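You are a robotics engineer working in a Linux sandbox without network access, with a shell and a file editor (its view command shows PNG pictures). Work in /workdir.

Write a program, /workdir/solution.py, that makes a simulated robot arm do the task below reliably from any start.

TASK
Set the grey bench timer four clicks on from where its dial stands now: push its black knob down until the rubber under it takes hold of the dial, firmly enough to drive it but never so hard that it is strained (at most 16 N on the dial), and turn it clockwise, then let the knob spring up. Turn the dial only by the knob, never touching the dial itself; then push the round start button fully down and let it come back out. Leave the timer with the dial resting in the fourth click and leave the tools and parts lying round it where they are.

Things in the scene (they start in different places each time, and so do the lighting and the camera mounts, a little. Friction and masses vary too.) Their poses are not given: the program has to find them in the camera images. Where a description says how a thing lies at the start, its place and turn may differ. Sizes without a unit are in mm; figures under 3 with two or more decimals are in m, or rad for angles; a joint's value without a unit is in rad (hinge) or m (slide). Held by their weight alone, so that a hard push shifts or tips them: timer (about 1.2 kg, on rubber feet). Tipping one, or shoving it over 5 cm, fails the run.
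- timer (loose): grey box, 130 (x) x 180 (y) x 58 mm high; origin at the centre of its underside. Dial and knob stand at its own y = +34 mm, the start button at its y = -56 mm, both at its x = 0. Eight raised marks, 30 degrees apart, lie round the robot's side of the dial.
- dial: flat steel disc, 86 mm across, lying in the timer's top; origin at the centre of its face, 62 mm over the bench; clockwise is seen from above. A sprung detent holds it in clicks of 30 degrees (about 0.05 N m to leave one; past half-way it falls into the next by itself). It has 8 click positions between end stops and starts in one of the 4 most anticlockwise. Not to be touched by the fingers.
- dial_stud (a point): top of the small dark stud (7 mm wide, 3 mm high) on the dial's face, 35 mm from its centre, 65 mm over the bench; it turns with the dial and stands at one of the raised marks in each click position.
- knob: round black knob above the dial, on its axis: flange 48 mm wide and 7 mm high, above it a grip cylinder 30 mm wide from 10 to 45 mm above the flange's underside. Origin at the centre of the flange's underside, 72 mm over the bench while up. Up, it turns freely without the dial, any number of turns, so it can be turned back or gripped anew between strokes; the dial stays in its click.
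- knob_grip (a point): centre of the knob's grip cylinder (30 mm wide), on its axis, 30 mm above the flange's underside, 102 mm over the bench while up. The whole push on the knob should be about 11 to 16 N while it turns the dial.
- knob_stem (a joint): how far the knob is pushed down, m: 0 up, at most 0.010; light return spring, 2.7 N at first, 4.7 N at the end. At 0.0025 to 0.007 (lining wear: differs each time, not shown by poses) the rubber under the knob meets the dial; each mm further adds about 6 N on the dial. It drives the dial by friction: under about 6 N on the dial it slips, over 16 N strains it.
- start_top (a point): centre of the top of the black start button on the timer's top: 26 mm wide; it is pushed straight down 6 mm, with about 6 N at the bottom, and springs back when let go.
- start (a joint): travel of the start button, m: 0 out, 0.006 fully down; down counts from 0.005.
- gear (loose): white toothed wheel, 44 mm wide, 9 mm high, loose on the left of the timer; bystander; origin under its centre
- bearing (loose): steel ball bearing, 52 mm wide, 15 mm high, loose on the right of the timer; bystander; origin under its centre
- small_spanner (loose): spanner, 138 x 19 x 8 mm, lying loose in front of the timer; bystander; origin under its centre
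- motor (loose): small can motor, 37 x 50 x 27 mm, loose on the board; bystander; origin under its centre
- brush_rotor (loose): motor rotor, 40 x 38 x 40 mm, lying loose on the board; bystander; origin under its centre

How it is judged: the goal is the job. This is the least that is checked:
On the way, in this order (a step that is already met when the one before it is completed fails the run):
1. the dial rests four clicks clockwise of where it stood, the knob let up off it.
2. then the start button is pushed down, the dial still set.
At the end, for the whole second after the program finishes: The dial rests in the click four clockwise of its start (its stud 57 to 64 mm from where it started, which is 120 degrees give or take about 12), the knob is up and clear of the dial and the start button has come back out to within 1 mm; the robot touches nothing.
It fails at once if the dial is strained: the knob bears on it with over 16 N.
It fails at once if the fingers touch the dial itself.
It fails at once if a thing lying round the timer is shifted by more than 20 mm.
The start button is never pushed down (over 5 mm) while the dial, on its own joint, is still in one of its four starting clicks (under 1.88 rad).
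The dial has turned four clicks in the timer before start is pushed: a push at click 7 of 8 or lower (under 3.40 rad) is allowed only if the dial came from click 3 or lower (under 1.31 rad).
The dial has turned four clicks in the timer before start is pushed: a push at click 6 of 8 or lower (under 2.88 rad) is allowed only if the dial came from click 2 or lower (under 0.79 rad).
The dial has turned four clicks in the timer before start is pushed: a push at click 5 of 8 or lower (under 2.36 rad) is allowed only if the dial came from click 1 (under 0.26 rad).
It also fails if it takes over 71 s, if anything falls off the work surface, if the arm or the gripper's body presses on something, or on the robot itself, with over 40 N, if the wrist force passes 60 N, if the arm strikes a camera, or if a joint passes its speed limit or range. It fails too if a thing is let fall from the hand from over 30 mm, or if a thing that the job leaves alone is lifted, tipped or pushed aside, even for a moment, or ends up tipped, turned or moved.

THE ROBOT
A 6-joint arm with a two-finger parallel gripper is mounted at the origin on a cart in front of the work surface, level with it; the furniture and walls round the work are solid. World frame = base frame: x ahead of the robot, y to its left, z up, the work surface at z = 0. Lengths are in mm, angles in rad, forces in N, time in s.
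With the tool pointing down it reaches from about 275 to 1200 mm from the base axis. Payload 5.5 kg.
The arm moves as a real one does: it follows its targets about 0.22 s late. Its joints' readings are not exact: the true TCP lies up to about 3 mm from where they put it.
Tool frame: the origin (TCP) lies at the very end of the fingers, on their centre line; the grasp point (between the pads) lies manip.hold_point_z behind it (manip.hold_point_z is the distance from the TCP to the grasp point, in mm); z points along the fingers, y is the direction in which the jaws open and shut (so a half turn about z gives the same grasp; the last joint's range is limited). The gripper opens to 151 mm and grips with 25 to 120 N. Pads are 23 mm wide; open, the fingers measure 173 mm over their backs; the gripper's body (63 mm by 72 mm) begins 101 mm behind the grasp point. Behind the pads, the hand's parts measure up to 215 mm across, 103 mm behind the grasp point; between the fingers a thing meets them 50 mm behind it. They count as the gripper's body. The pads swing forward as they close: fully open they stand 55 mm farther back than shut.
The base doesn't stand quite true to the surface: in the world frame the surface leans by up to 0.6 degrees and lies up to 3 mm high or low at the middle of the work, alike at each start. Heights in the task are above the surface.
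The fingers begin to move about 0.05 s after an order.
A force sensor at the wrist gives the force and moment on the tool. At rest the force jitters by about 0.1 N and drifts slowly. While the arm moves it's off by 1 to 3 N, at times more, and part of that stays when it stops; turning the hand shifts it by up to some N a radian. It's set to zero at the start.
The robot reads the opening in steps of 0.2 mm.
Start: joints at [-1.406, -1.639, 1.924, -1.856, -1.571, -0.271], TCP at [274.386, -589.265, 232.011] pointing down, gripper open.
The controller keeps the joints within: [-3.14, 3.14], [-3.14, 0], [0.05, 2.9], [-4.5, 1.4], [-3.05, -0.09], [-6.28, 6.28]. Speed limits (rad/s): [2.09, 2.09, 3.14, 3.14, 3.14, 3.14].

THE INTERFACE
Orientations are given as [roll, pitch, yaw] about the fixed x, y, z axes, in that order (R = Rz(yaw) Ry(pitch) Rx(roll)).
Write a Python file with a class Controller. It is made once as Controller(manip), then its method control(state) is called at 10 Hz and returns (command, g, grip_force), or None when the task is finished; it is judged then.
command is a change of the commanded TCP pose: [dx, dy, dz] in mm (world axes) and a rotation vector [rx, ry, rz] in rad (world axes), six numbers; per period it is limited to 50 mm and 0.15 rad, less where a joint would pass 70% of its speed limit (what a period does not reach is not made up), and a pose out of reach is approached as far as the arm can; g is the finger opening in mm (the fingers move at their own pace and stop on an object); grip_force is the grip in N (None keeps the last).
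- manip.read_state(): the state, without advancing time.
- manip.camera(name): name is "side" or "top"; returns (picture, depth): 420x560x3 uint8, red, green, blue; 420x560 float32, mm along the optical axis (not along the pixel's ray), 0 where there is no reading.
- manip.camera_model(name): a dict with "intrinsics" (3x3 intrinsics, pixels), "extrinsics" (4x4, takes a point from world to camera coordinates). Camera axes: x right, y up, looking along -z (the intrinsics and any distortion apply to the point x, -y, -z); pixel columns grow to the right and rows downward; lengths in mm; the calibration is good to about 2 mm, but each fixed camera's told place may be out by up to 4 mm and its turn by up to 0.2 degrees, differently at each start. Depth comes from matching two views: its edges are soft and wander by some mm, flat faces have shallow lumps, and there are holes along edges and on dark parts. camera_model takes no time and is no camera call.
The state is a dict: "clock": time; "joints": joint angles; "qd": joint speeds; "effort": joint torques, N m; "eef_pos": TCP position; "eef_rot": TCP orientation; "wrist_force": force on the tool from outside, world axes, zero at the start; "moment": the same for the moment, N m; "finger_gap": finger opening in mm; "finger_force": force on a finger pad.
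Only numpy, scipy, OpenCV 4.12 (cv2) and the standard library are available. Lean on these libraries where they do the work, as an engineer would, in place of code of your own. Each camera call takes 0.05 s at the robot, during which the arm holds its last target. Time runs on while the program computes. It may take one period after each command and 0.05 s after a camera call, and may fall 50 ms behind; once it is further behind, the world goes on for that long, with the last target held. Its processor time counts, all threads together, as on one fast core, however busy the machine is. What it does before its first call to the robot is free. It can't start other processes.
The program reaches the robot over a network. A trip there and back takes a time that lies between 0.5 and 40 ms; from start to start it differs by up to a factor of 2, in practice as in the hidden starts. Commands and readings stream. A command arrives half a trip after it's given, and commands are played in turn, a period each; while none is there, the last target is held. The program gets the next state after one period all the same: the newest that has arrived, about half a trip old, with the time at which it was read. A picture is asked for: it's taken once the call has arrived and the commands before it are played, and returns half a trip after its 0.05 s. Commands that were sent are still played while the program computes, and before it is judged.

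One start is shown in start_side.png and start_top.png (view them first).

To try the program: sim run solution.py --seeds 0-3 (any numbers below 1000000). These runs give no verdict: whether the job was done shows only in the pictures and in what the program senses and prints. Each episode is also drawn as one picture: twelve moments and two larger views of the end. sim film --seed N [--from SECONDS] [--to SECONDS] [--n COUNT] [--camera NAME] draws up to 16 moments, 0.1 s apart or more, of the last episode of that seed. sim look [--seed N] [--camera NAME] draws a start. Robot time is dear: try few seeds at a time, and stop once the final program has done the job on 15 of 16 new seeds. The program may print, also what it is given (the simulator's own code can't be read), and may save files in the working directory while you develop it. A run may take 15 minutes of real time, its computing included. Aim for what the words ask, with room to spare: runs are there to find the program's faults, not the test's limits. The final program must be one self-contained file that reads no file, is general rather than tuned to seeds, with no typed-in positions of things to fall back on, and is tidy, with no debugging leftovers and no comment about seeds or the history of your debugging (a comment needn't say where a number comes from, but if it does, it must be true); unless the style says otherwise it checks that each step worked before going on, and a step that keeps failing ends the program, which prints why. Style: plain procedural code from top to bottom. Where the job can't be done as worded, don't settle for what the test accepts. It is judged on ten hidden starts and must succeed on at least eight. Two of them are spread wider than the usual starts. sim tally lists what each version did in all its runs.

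View /workdir/start_side.png

View /workdir/start_top.png

```bash
cd /workdir; ls -la; sim --help; sim run --help; sim look --help; sim film --help; nproc; python3 -c "import matplotlib; print(matplotlib.__version__)"
```

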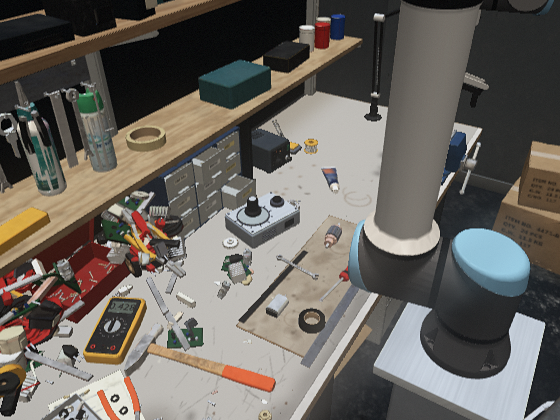

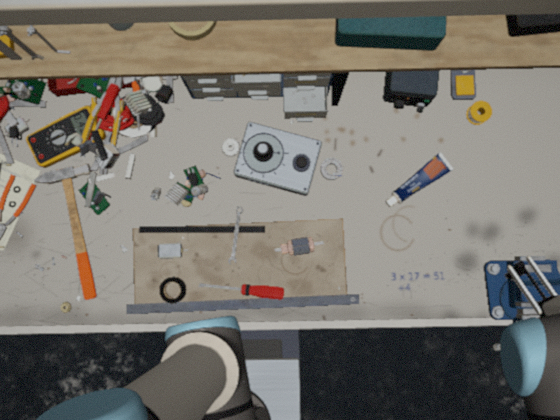

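```text
total 788
drwxr-xr-x  3 agent agent   4096 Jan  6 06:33 .
drwxr-xr-x 23 root  root    4096 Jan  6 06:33 ..
drwxr-xr-x  2 agent agent   4096 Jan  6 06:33 pics
-rw-r--r--  1 agent agent 392184 Jan  1  1970 start_side.png
-rw-r--r--  1 agent agent 399345 Jan  1  1970 start_top.png
usage: sim [-h] {run,look,film,tally} ...

positional arguments:
  {run,look,film,tally}

options:
  -h, --help            show this help message and exit
usage: sim run [-h] [--seeds SEEDS] [--film] program

positional arguments:
  program

options:
  -h, --help     show this help message and exit
  --seeds SEEDS
  --film
usage: sim look [-h] [--seed SEED] [--camera CAMERA]

options:
  -h, --help       show this help message and exit
  --seed SEED
  --camera CAMERA
usage: sim film [-h] [--seed SEED] [--from START] [--to STOP] [--n N]
                [--camera CAMERA]

options:
  -h, --help       show this help message and exit
  --seed SEED
  --from START
  --to STOP
  --n N
  --camera CAMERA
4
Traceback (most recent call last):
  File "<string>", line 1, in <module>
    import matplotlib; print(matplotlib.__version__)
    ^^^^^^^^^^^^^^^^^
ModuleNotFoundError: No module named 'matplotlib'
```

```bash
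cd /workdir; mkdir -p data; cat > cap.py <<'E'
import numpy as np, pickle, time, os
class Controller:
    def __init__(s, manip):
        s.m = manip
    def control(s, st):
        d = {'state': st, 'hold': s.m.hold_point_z}
        for c in ('top','side'):
            d[c] = [s.m.camera(c) for i in range(4 if c=='top' else 2)]
            d[c+'_m'] = s.m.camera_model(c)
        n = len(os.listdir('/workdir/data'))
        pickle.dump(d, open('/workdir/data/c%03d.pkl'%n,'wb'))
        print(n, st, d['hold'], d['top_m'], d['side_m'], [a for a in dir(s.m) if a[0]!='_'])
        return None
E
time sim run cap.py --seeds 0; ls data pics
```

```text
seed 0: ran (1.82 s)
  peaks (forces smoothed over 0.04 s; joint_speed as a share of its limit): {'wrist_N': 0.04, 'joint_speed': 0.0}
  printed:
    0 {'clock': 0.0, 'joints': array([-1.40600723, -1.63870379,  1.92421375, -1.8562973 , -1.57080092,
           -0.27101859]), 'qd': array([ 4.57910052e-04, -1.77997094e-04, -1.04046291e-03, -8.78870404e-04,
           -7.33736090e-04, -6.58329474e-05]), 'effort': array([ 1.59808028e-01, -4.06044329e+01, -4.71078211e+01, -4.52110458e+00,
           -2.06103997e-02,  2.83420892e-03]), 'eef_pos': array([ 274.37964473, -589.25826736,  232.00374071]), 'eef_rot': array([ 3.14159063e+00,  9.88402953e-06, -1.13498864e+00]), 'wrist_force': array([0., 0., 0.]), 'moment': array([-6.73817462e-05, -9.48082696e-04,  5.73505083e-04]), 'finger_force': 0.0, 'finger_gap': 150.72} 18.0 {'intrinsics': array([[601.93282539,   0.        , 275.84873623],
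           [  0.        , 601.93282539, 205.69267131],
           [  0.        ,   0.        ,   1.        ]]), 'extrinsics': array([[ 4.06902799e-03, -9.99952610e-01,  8.84429098e-03,
            -9.35493053e+01],
           [ 9.94646782e-01,  4.96033722e-03,  1.03214215e-01,
            -5.32699814e+02],
           [-1.03253194e-01,  8.37696403e-03,  9.94619829e-01,
            -1.34932730e+03],
           [ 0.00000000e+00,  0.00000000e+00,  0.00000000e+00,
             1.00000000e+00]])} {'intrinsics': array([[490.44449687,   0.        , 283.47945473],
           [  0.        , 490.44449687, 213.13203375],
           [  0.        ,   0.        ,   1.        ]]), 'extrinsics': array([[-8.65784829e-01, -5.00250048e-01, -1.29042477e-02,
             3.80778385e+02],
           [ 2.82249679e-01, -5.09459604e-01,  8.12887465e-01,
            -2.78967508e+02],
           [-4.13221186e-01,  7.00143415e-01,  5.82277812e-01,
            -1.09958023e+03],
           [ 0.00000000e+00,  0.00000000e+00,  0.00000000e+00,
             1.00000000e+00]])} ['Unreachable', 'camera', 'camera_model', 'hold_point_z', 'read_state']
1 run
data:
c000.pkl

pics:

real	0m15.461s
user	0m0.039s
sys	0m0.000s
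```

```bash
cd /workdir; time sim run cap.py --seeds 1-7 | grep seed; cat > v.py <<'E'
import pickle, numpy as np, cv2, sys, glob
def cloud(depth, m):
    K=m['intrinsics'];E=np.linalg.inv(m['extrinsics'])
    v,u=np.mgrid[:420,:560]
    p=np.stack([(u-K[0,2])/K[0,0]*depth,-(v-K[1,2])/K[1,1]*depth,-depth],-1)
    return p@E[:3,:3].T+E[:3,3]
rows=[]
for f in sorted(glob.glob('data/c*.pkl')):
    d=pickle.load(open(f,'rb'))
    im=np.mean([a[0] for a in d['top']],0).astype(np.uint8)
    dp=d['top'][0][1]
    P=cloud(dp,d['top_m'])
    z=np.clip(P[...,2]*2+20,0,255).astype(np.uint8); zc=cv2.applyColorMap(z,cv2.COLORMAP_TURBO); zc[dp==0]=0
    s=(slice(80,230),slice(200,360))
    rows.append(np.vstack([cv2.resize(a[s],None,fx=3,fy=3,interpolation=cv2.INTER_CUBIC) for a in (im[...,::-1],zc)]))
    print(np.linalg.inv(d['top_m']['extrinsics'])[:3,3],np.linalg.inv(d['side_m']['extrinsics'])[:3,3], np.std(d['top'][0][0].astype(float)-d['top'][1][0]), np.median(np.abs(d['top'][0][1]-d['top'][1][1])))
cv2.imwrite('a.png',np.hstack(rows[:4]));cv2.imwrite('b.png',np.hstack(rows[4:8]))
E
python3 v.py
```

View /workdir/a.png

View /workdir/b.png

```text
seed 1: ran (1.72 s)
seed 2: ran (1.77 s)
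seed 3: ran (1.77 s)
seed 4: ran (1.82 s)
seed 5: ran (1.77 s)
seed 6: ran (1.79 s)
seed 7: ran (1.76 s)
[ 390.90645789  -79.59923504 1397.87725682] [-45.95920834 818.22558772 871.94402042] 4.321750866504336 3.243225
[ 393.16665503  -91.06448047 1395.06878029] [-28.51659326 823.58364597 894.9336472 ] 4.515471750214301 3.2937622
[ 377.58806355  -97.44882387 1421.69123937] [-23.97170286 817.2627604  889.72703904] 4.367984394511121 3.3674927
[ 393.08800251  -98.03141207 1417.09053677] [-46.35189273 813.88757919 886.01572204] 4.385060213159309 3.2591553
[ 394.65032883  -91.59412789 1392.47842073] [-38.46268232 825.56081325 895.94953283] 4.555689670029532 3.067688
[ 394.41031789  -79.8136316  1390.07567141] [-44.05531512 797.77413231 864.42254113] 4.5313460969474955 3.2786255
[ 376.08666142 -109.90972321 1419.13352162] [-42.59083592 810.68529204 895.83180907] 4.379912132519672 3.248291
[ 367.29788812  -91.45383043 1423.19019438] [-15.39647997 814.3016387  878.81055362] 4.599751777600782 3.267334

real	0m25.476s
user	0m0.052s
sys	0m0.011s
```

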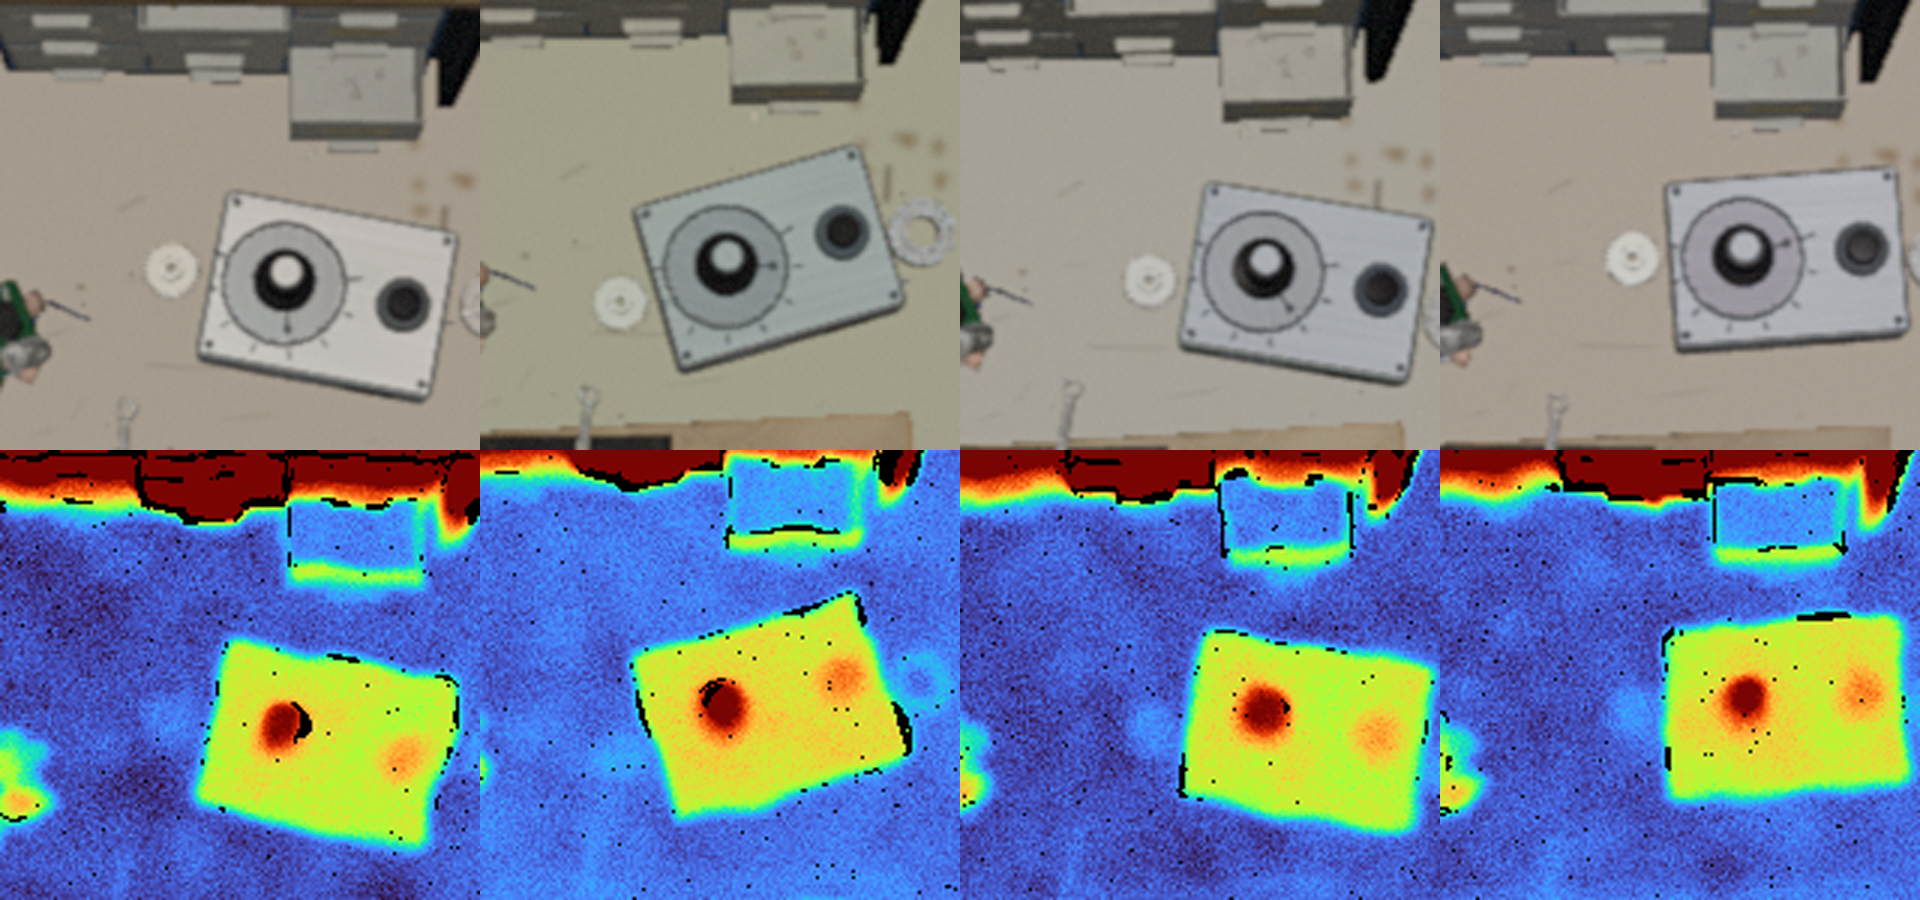

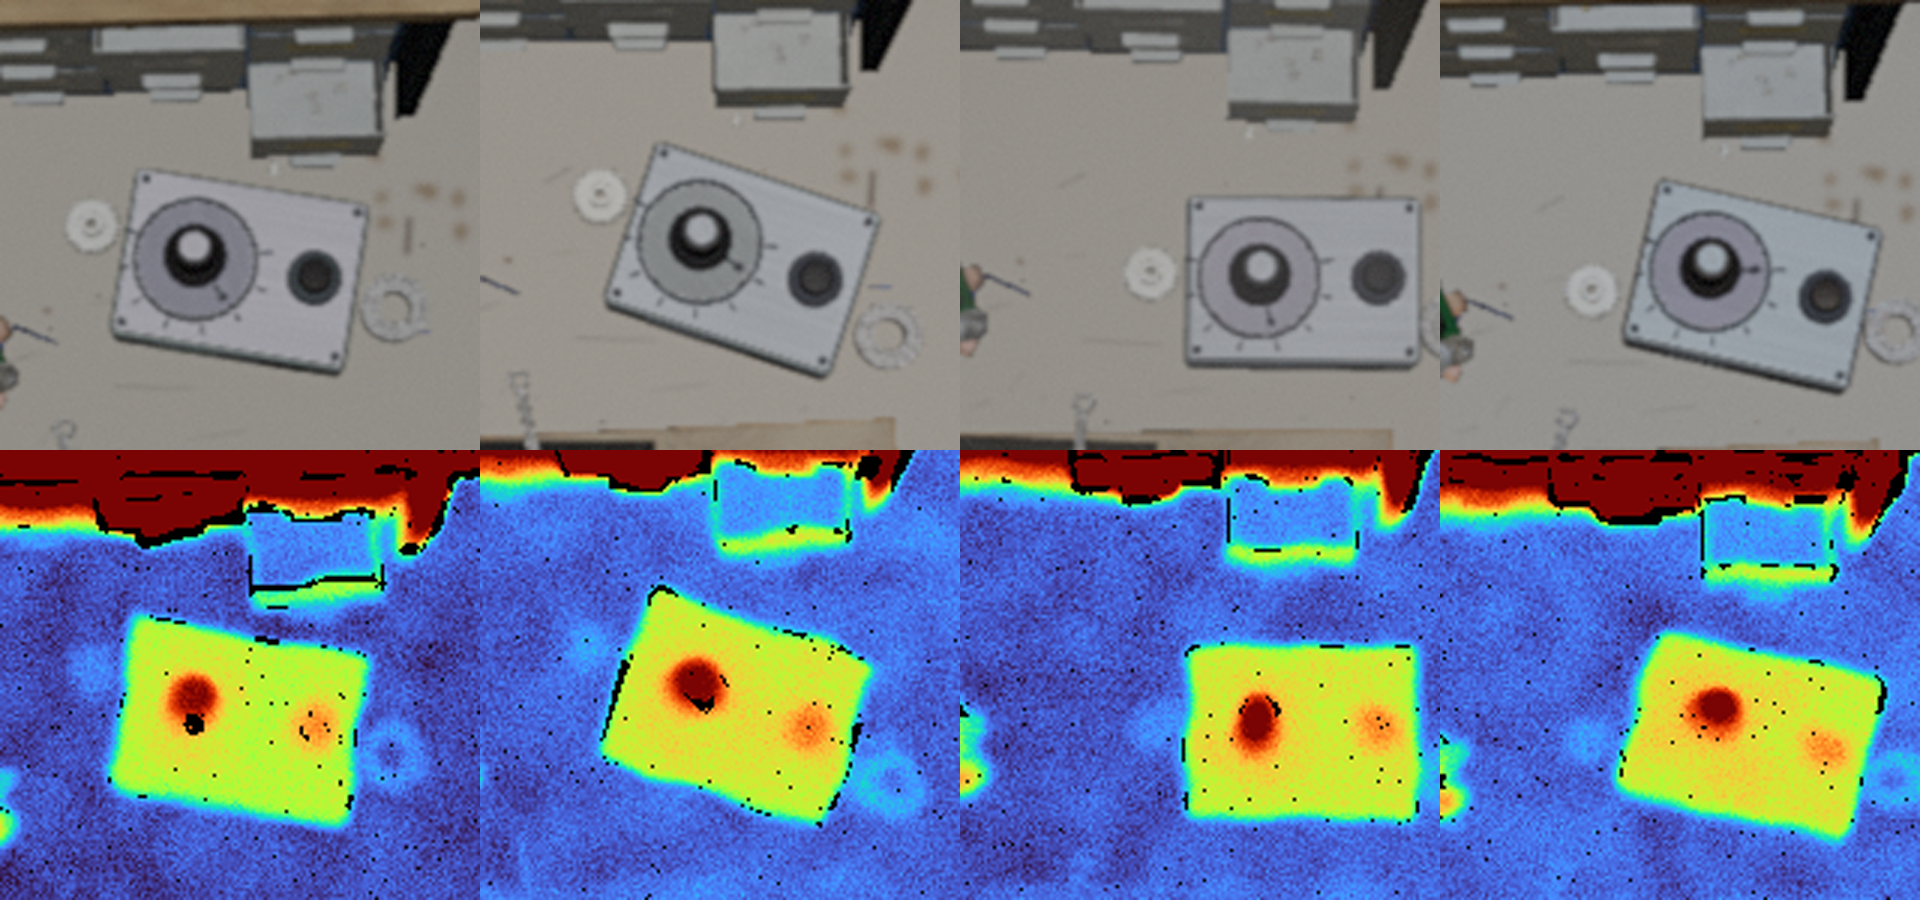

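```bash
cd /workdir; cat > v2.py <<'E'
import pickle, numpy as np, cv2, sys, glob
exec(open('v.py').read().split('rows=[]')[0])
d=pickle.load(open('data/c000.pkl','rb'))
out=[]
img=np.zeros((900,900,3),np.uint8)
Ps=[]
for c in ('top','side'):
    P=cloud(d[c][0][1],d[c+'_m'])[d[c][0][1]>0]; Ps.append(P)
P=np.vstack(Ps); P=P[np.argsort(P[:,2])]; P=P[P[:,2]<900]
r=((1400-P[:,0])/2).astype(int); cc=((900-P[:,1])/2).astype(int); ok=(r>=0)&(r<900)&(cc>=0)&(cc<900)
col=cv2.applyColorMap(np.clip(P[:,2]/2.5+20,0,255).astype(np.uint8)[:,None],cv2.COLORMAP_TURBO)[:,0]
img[r[ok],cc[ok]]=col[ok]
for x in range(0,1400,200): cv2.putText(img,str(x),(0,(1400-x)//2),0,.4,(255,255,255))
for y in range(-800,900,200): cv2.putText(img,str(y),((900-y)//2,890),0,.4,(255,255,255))
im2=np.zeros((900,700,3),np.uint8)
Q=P[(P[:,1]>-300)&(P[:,1]<100)]
r=((900-Q[:,2])/1.2).astype(int); cc=(Q[:,0]/1.6).astype(int); ok=(r>=0)&(r<900)&(cc>=0)&(cc<700)
im2[r[ok],cc[ok]]=255
for x in range(0,1100,100): cv2.putText(im2,str(x),(int(x/1.6),890),0,.4,(0,255,255))
for z in range(0,900,100): cv2.putText(im2,str(z),(0,int((900-z)/1.2)),0,.4,(0,255,255))
cv2.imwrite('a.png',np.hstack([img,im2]))
rows=[]
for f in sorted(glob.glob('data/c*.pkl')):
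    d=pickle.load(open(f,'rb'))
    im=np.mean([a[0] for a in d['side']],0).astype(np.uint8)
    rows.append(cv2.resize(im[160:280,200:320,::-1],None,fx=4,fy=4,interpolation=cv2.INTER_CUBIC))
cv2.imwrite('b.png',np.vstack([np.hstack(rows[:4]),np.hstack(rows[4:8])]))
E
python3 v2.py
```

View /workdir/a.png

View /workdir/b.png

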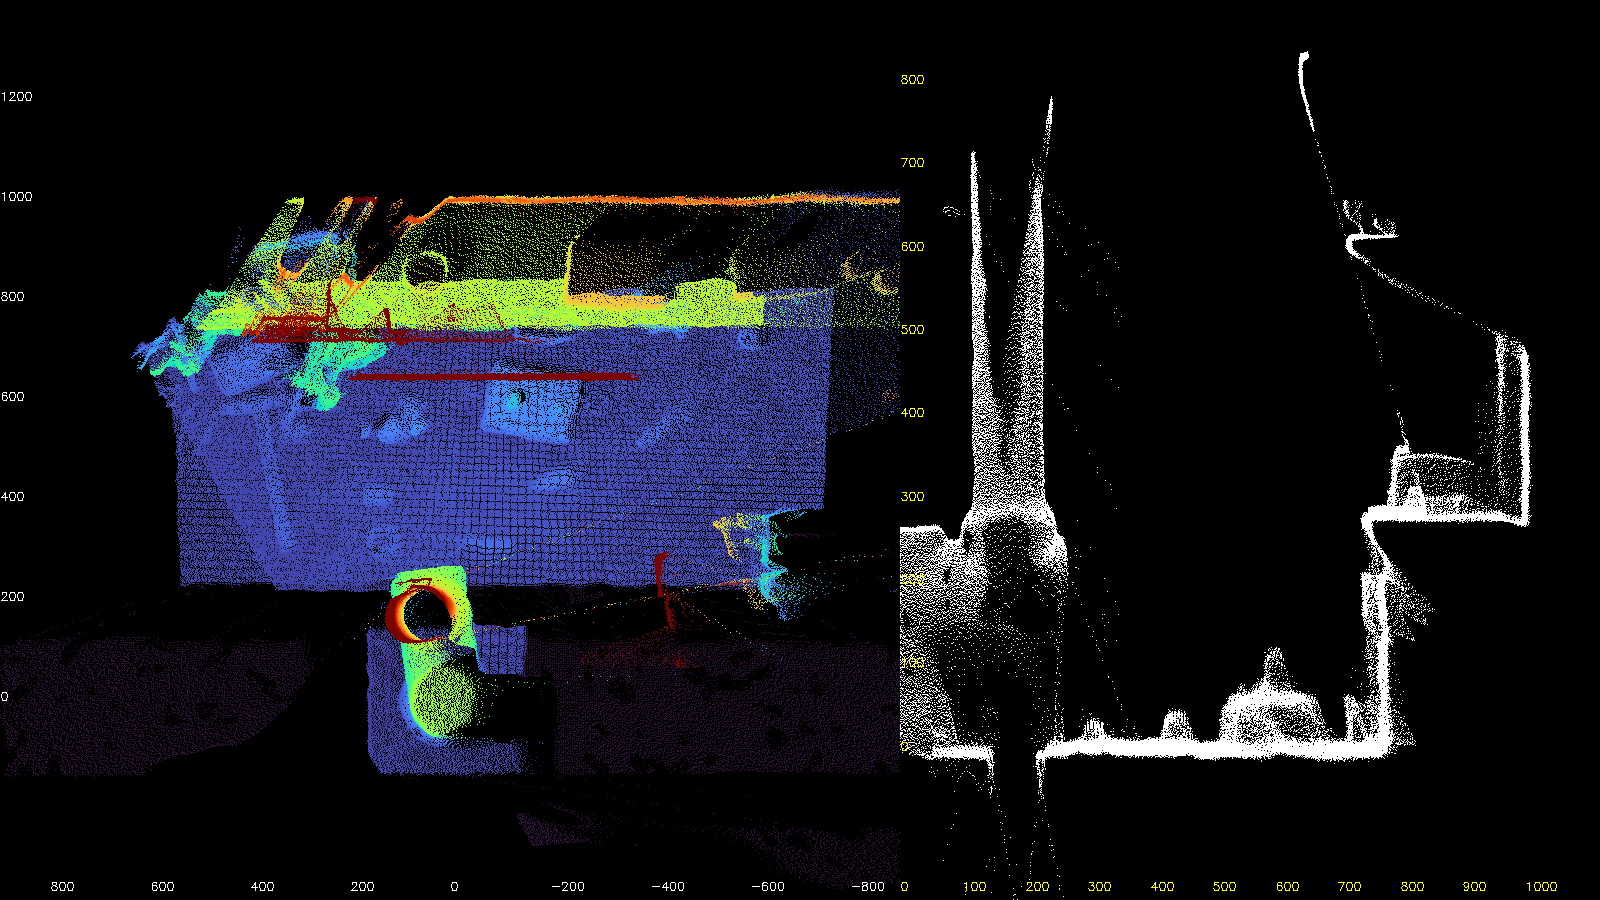

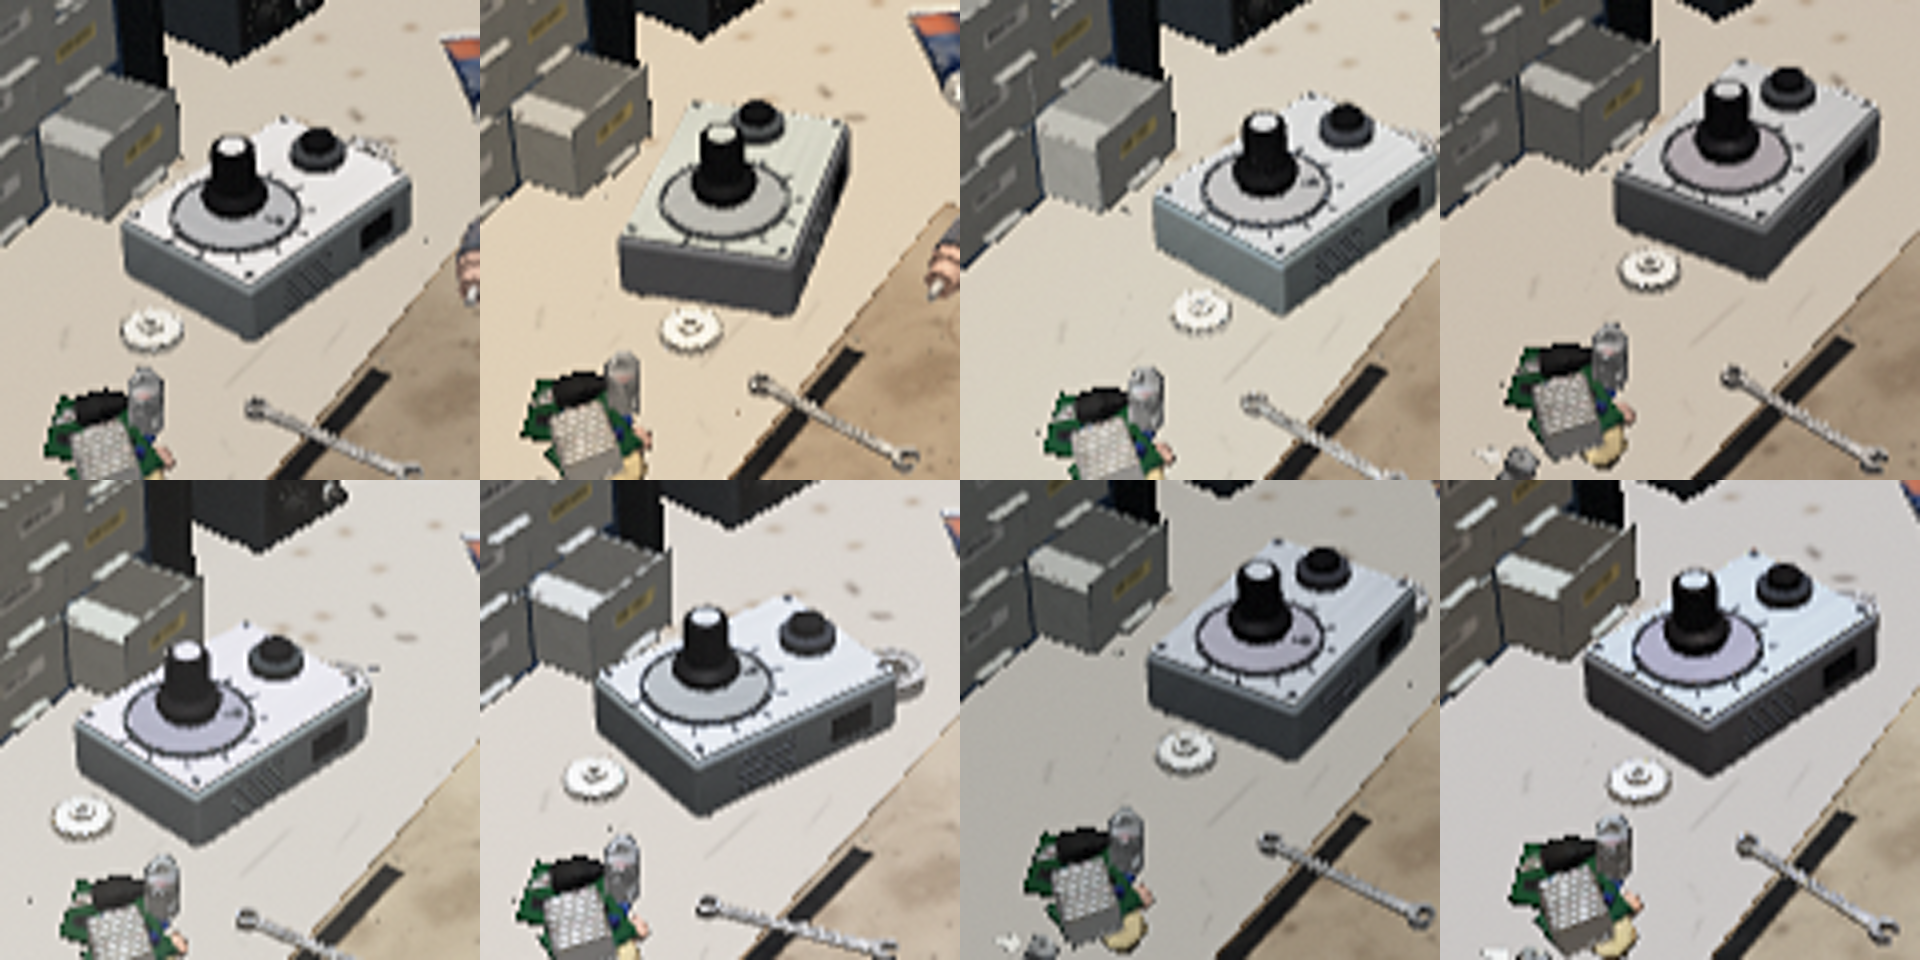

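```bash
cd /workdir; cat > perc.py <<'E'
import cv2
import numpy as np
from scipy import ndimage

BOX_SIZE = (130.0, 180.0)
BOX_TOP = 58.0
DIAL_FACE = 62.0
DIAL_RADIUS = 43.0
BUTTON_DISTANCE = 90.0
CLICK = np.radians(30.0)
FIRST_MARK = np.radians(15.0)      # anticlockwise from the line dial -> button


class Failure(Exception):
    """A step did not work; the message says why."""


def unit(angle):
    return np.stack([np.cos(angle), np.sin(angle)], axis=-1)


def take_picture(manip, frames=4):
    """Averaged grey picture and world point of each pixel (NaN: no depth)."""
    shots = [manip.camera("top") for _ in range(frames)]
    model = manip.camera_model("top")
    grey = np.mean([cv2.cvtColor(p, cv2.COLOR_RGB2GRAY) for p, _ in shots], axis=0, dtype=np.float32)
    depths = np.array([d for _, d in shots])
    count = (depths > 0).sum(axis=0)
    depth = np.where(count > 0, depths.sum(axis=0) / np.maximum(count, 1), np.nan)
    k, to_world = model["intrinsics"], np.linalg.inv(model["extrinsics"])
    row, col = np.indices(depth.shape)
    rays = np.dstack([(col - k[0, 2]) / k[0, 0], (k[1, 2] - row) / k[1, 1], -np.ones(depth.shape)])
    return grey, (rays * depth[..., None]) @ to_world[:3, :3].T + to_world[:3, 3], model


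def brightness(grey, model, xy, z):
    """Picture brightness at the world points (xy, z); xy has shape (..., 2)."""
    to_camera = model["extrinsics"]
    points = xy @ to_camera[:3, :2].T + z * to_camera[:3, 2] + to_camera[:3, 3]
    pixels = (points * [1, -1, -1]) @ model["intrinsics"].T
    col, row = pixels[..., 0] / pixels[..., 2], pixels[..., 1] / pixels[..., 2]
    return ndimage.map_coordinates(grey, [row, col], order=1, mode="nearest")


def find_box(points):
    """Rough knob position and the height of the timer's top, from depth."""
    z = points[..., 2]
    raised = ((z > 0.6 * BOX_TOP) & (z < 140)).astype(np.uint8)
    raised = cv2.morphologyEx(raised, cv2.MORPH_CLOSE, np.ones((3, 3), np.uint8))
    raised = ndimage.binary_fill_holes(raised).astype(np.uint8)
    raised = cv2.morphologyEx(raised, cv2.MORPH_OPEN, cv2.getStructuringElement(cv2.MORPH_ELLIPSE, (17, 17)))
    count, labels = cv2.connectedComponents(raised)
    best, best_misfit = None, 45.0
    for label in range(1, count):
        blob = points[(labels == label) & np.isfinite(z)]
        if len(blob) < 500:
            continue
        _, size, _ = cv2.minAreaRect(blob[:, :2].astype(np.float32))
        misfit = np.abs(np.sort(size) - BOX_SIZE).sum() + 2 * abs(np.median(blob[:, 2]) - BOX_TOP)
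        if misfit < best_misfit:
            best, best_misfit = blob, misfit
    if best is None:
        raise Failure("no box of the timer's size in the picture")
    top = np.median(best[:, 2])
    knob = best[best[:, 2] > top + 25]
    if len(knob) < 10:
        raise Failure("no knob on the timer")
    print('misfit', best_misfit, len(knob), top)
    return np.median(knob[:, :2], axis=0), top


def best_place(score, guess, reach):
    """The point within reach of guess with the highest score, coarse to fine."""
    for span in (reach, reach / 8):
        steps = np.linspace(-span, span, 17)
        places = guess + np.stack(np.meshgrid(steps, steps), axis=-1).reshape(-1, 2)
        guess = places[np.argmax(score(places))]
    return guess


def read_timer(manip):
    grey, points, model = take_picture(manip)
    knob, top = find_box(points)
    face = top + DIAL_FACE - BOX_TOP
    circle = unit(np.linspace(0, 2 * np.pi, 48, endpoint=False))

    def ring(centres, radius, z):
        return brightness(grey, model, centres[:, None] + radius * circle, z).mean(axis=1)

    dial = best_place(lambda c: ring(c, DIAL_RADIUS - 3, top) + ring(c, DIAL_RADIUS + 5, top) - 2 * ring(c, DIAL_RADIUS + 1, top), knob, 16.0)
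    around = dial + BUTTON_DISTANCE * unit(np.radians(np.arange(0, 360, 2)))
    def dark_disc(c):
        return ring(c, 23, face) - ring(c, 16, face) - ring(c, 8, face)
    button = best_place(dark_disc, around[np.argmax(dark_disc(around))], 6.0)
    heading = np.arctan2(*(button - dial)[::-1])
    marks = heading + FIRST_MARK - CLICK * np.arange(8)
    radii = np.arange(29.0, 38.0)
    def spoke(a):
        return brightness(grey, model, dial + radii[:, None, None] * unit(a), face + 2).mean(axis=0)
    dark = 1 - 2 * spoke(marks) / (spoke(marks + CLICK / 2) + spoke(marks - CLICK / 2))
    fine = np.radians(np.arange(-14, 14.1, .5))
    k = np.argmax(dark)
    print(dial.round(1), (knob-dial).round(1), np.linalg.norm(button - dial).round(1), np.degrees(heading).round(1), dark.round(2), k, np.degrees(fine[np.argmin(spoke(marks[k] + fine))]))
    print('  ring', np.array([ring(dial[None], r, top)[0] for r in range(36, 52)]).round(), 'btn', np.array([ring(button[None], r, face)[0] for r in range(0, 30,2)]).round())
    near = np.linalg.norm(points[..., :2] - button, axis=-1) < 8
    print('  btn h', np.median(points[near][:, 2]) - top + BOX_TOP)
    return grey, model, dial, button, marks, face
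E
cat > tp.py <<'E'
import pickle,glob,time
from perc import *
class M:
    def __init__(s,d): s.d=d; s.i=0
    def camera(s,n): s.i+=1; return s.d[n][s.i%len(s.d[n])]
    def camera_model(s,n): return s.d[n+'_m']
o=[]
for f in sorted(glob.glob('data/c*.pkl')):
    d=pickle.load(open(f,'rb')); t=time.time()
    grey, model, dial, button, marks, face=read_timer(M(d)); print(time.time()-t)
    s=np.arange(-120,120,.5); xy=dial+[0,-34]+np.stack(np.meshgrid(-s,-s,indexing='ij'),-1)
    im=cv2.cvtColor(brightness(grey,model,xy,face).astype(np.uint8),cv2.COLOR_GRAY2BGR)
    px=lambda p: tuple(((dial+[0,-34]-p)[::-1]*2+240).round().astype(int).tolist())
    cv2.circle(im,px(dial),86,(0,0,255));cv2.circle(im,px(button),26,(0,0,255))
    for a in marks: cv2.circle(im,px(dial+35*unit(a)),7,(0,255,0))
    o.append(im)
cv2.imwrite('a.png',np.vstack([np.hstack(o[:4]),np.hstack(o[4:8])]))
d=pickle.load(open('data/c000.pkl','rb')); g,P,m=take_picture(M(d)); P=P.reshape(-1,3)
E
python3 tp.py
```

View /workdir/a.png

```text
misfit 13.832042951408084 196 61.17552770128998
[ 601.4 -131.7] [-2.5  2.8] 90.5 -101.3 [ 0.01  0.   -0.01  0.31  0.    0.    0.   -0.  ] 3 -0.5
  ring [159. 160. 160. 161. 161. 159. 153. 143. 132. 126. 129. 142. 160. 175.
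 183. 186.] btn [ 38.  38.  39.  37.  34.  38.  49.  62.  70.  85. 122. 163. 184. 189.
 187.]
  btn h 76.78357796746457
0.13001203536987305
misfit 28.70003060416866 233 65.79540409602964
[ 580.8 -125. ] [-0.5  2.5] 89.1 -75.4 [ 0.01  0.31 -0.01 -0.    0.    0.   -0.01  0.  ] 1 -0.5
  ring [141. 141. 142. 142. 141. 138. 132. 123. 114. 111. 116. 128. 141. 150.
 155. 156.] btn [ 35.  35.  36.  33.  31.  37.  51.  65.  73.  83. 110. 143. 159. 161.
 160.]
  btn h 76.72451764305947
0.10678911209106445
misfit 17.71024103626496 239 61.48345456354264
[ 593.2 -162.3] [-1.5  1.5] 90.7 -101.8 [-0.   -0.    0.31 -0.   -0.    0.    0.    0.01] 2 -0.5
  ring [153. 154. 155. 155. 155. 152. 145. 135. 123. 115. 118. 128. 143. 156.
 163. 166.] btn [ 40.  39.  39.  38.  36.  38.  47.  59.  66.  79. 112. 148. 168. 172.
 171.]
  btn h 76.49649970175608
0.07169938087463379
misfit 28.531054958039704 198 64.45118879493782
[ 600.6 -159.3] [-2.2  1.2] 89.4 -87.2 [ 0.33 -0.   -0.   -0.   -0.    0.01  0.    0.01] 0 0.0
  ring [153. 154. 155. 156. 155. 152. 146. 136. 125. 119. 122. 134. 150. 163.
 170. 173.] btn [ 71.  69.  69.  64.  56.  51.  56.  65.  70.  82. 116. 153. 173. 178.
 177.]
  btn h 78.22013896177702
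0.0684506893157959
misfit 14.819918632798817 236 59.65635824218066
[627.6 -88.9] [-1.   1.2] 89.6 -101.6 [ 0.    0.01  0.3  -0.    0.   -0.   -0.    0.  ] 2 -0.5
  ring [125. 125. 126. 127. 127. 126. 121. 114. 106. 102. 107. 119. 134. 146.
 154. 156.] btn [ 45.  44.  44.  42.  38.  36.  43.  53.  58.  70. 102. 139. 158. 161.
 160.]
  btn h 79.93835183788326
0.08807969093322754
misfit 24.365359688621993 263 64.21019144099068
[ 605.3 -122.5] [-2.2  3.2] 89.8 -110.0 [ 0.01  0.36  0.01 -0.   -0.   -0.    0.01  0.  ] 1 -0.5
  ring [133. 134. 135. 135. 135. 133. 128. 119. 109. 105. 110. 122. 136. 148.
 155. 157.] btn [ 60.  61.  61.  58.  52.  47.  48.  53.  58.  69. 101. 138. 157. 162.
 161.]
  btn h 79.4709291111476
0.0838630199432373
misfit 19.625530526296643 223 63.4228192792616
[ 585.6 -163.1] [-5.2  3. ] 89.7 -89.8 [ 0.    0.   -0.    0.28  0.01  0.01 -0.    0.01] 3 -0.5
  ring [139. 139. 140. 140. 139. 136. 130. 121. 112. 107. 111. 121. 134. 144.
 149. 151.] btn [ 69.  68.  68.  67.  63.  62.  63.  67.  69.  78. 104. 136. 154. 158.
 157.]
  btn h 78.81995372400411
0.0802774429321289
misfit 25.85976278810722 215 65.14146739258877
[ 602.2 -138.6] [-1.  -1.8] 90.0 -104.9 [ 0.39  0.01  0.01 -0.01 -0.    0.01  0.01  0.  ] 0 -2.5
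  ring [133. 133. 134. 134. 134. 132. 126. 117. 108. 104. 108. 120. 135. 146.
 152. 153.] btn [ 64.  65.  64.  61.  53.  46.  47.  51.  55.  68. 100. 135. 154. 158.
 157.]
  btn h 77.27863327435568
0.08074426651000977
```

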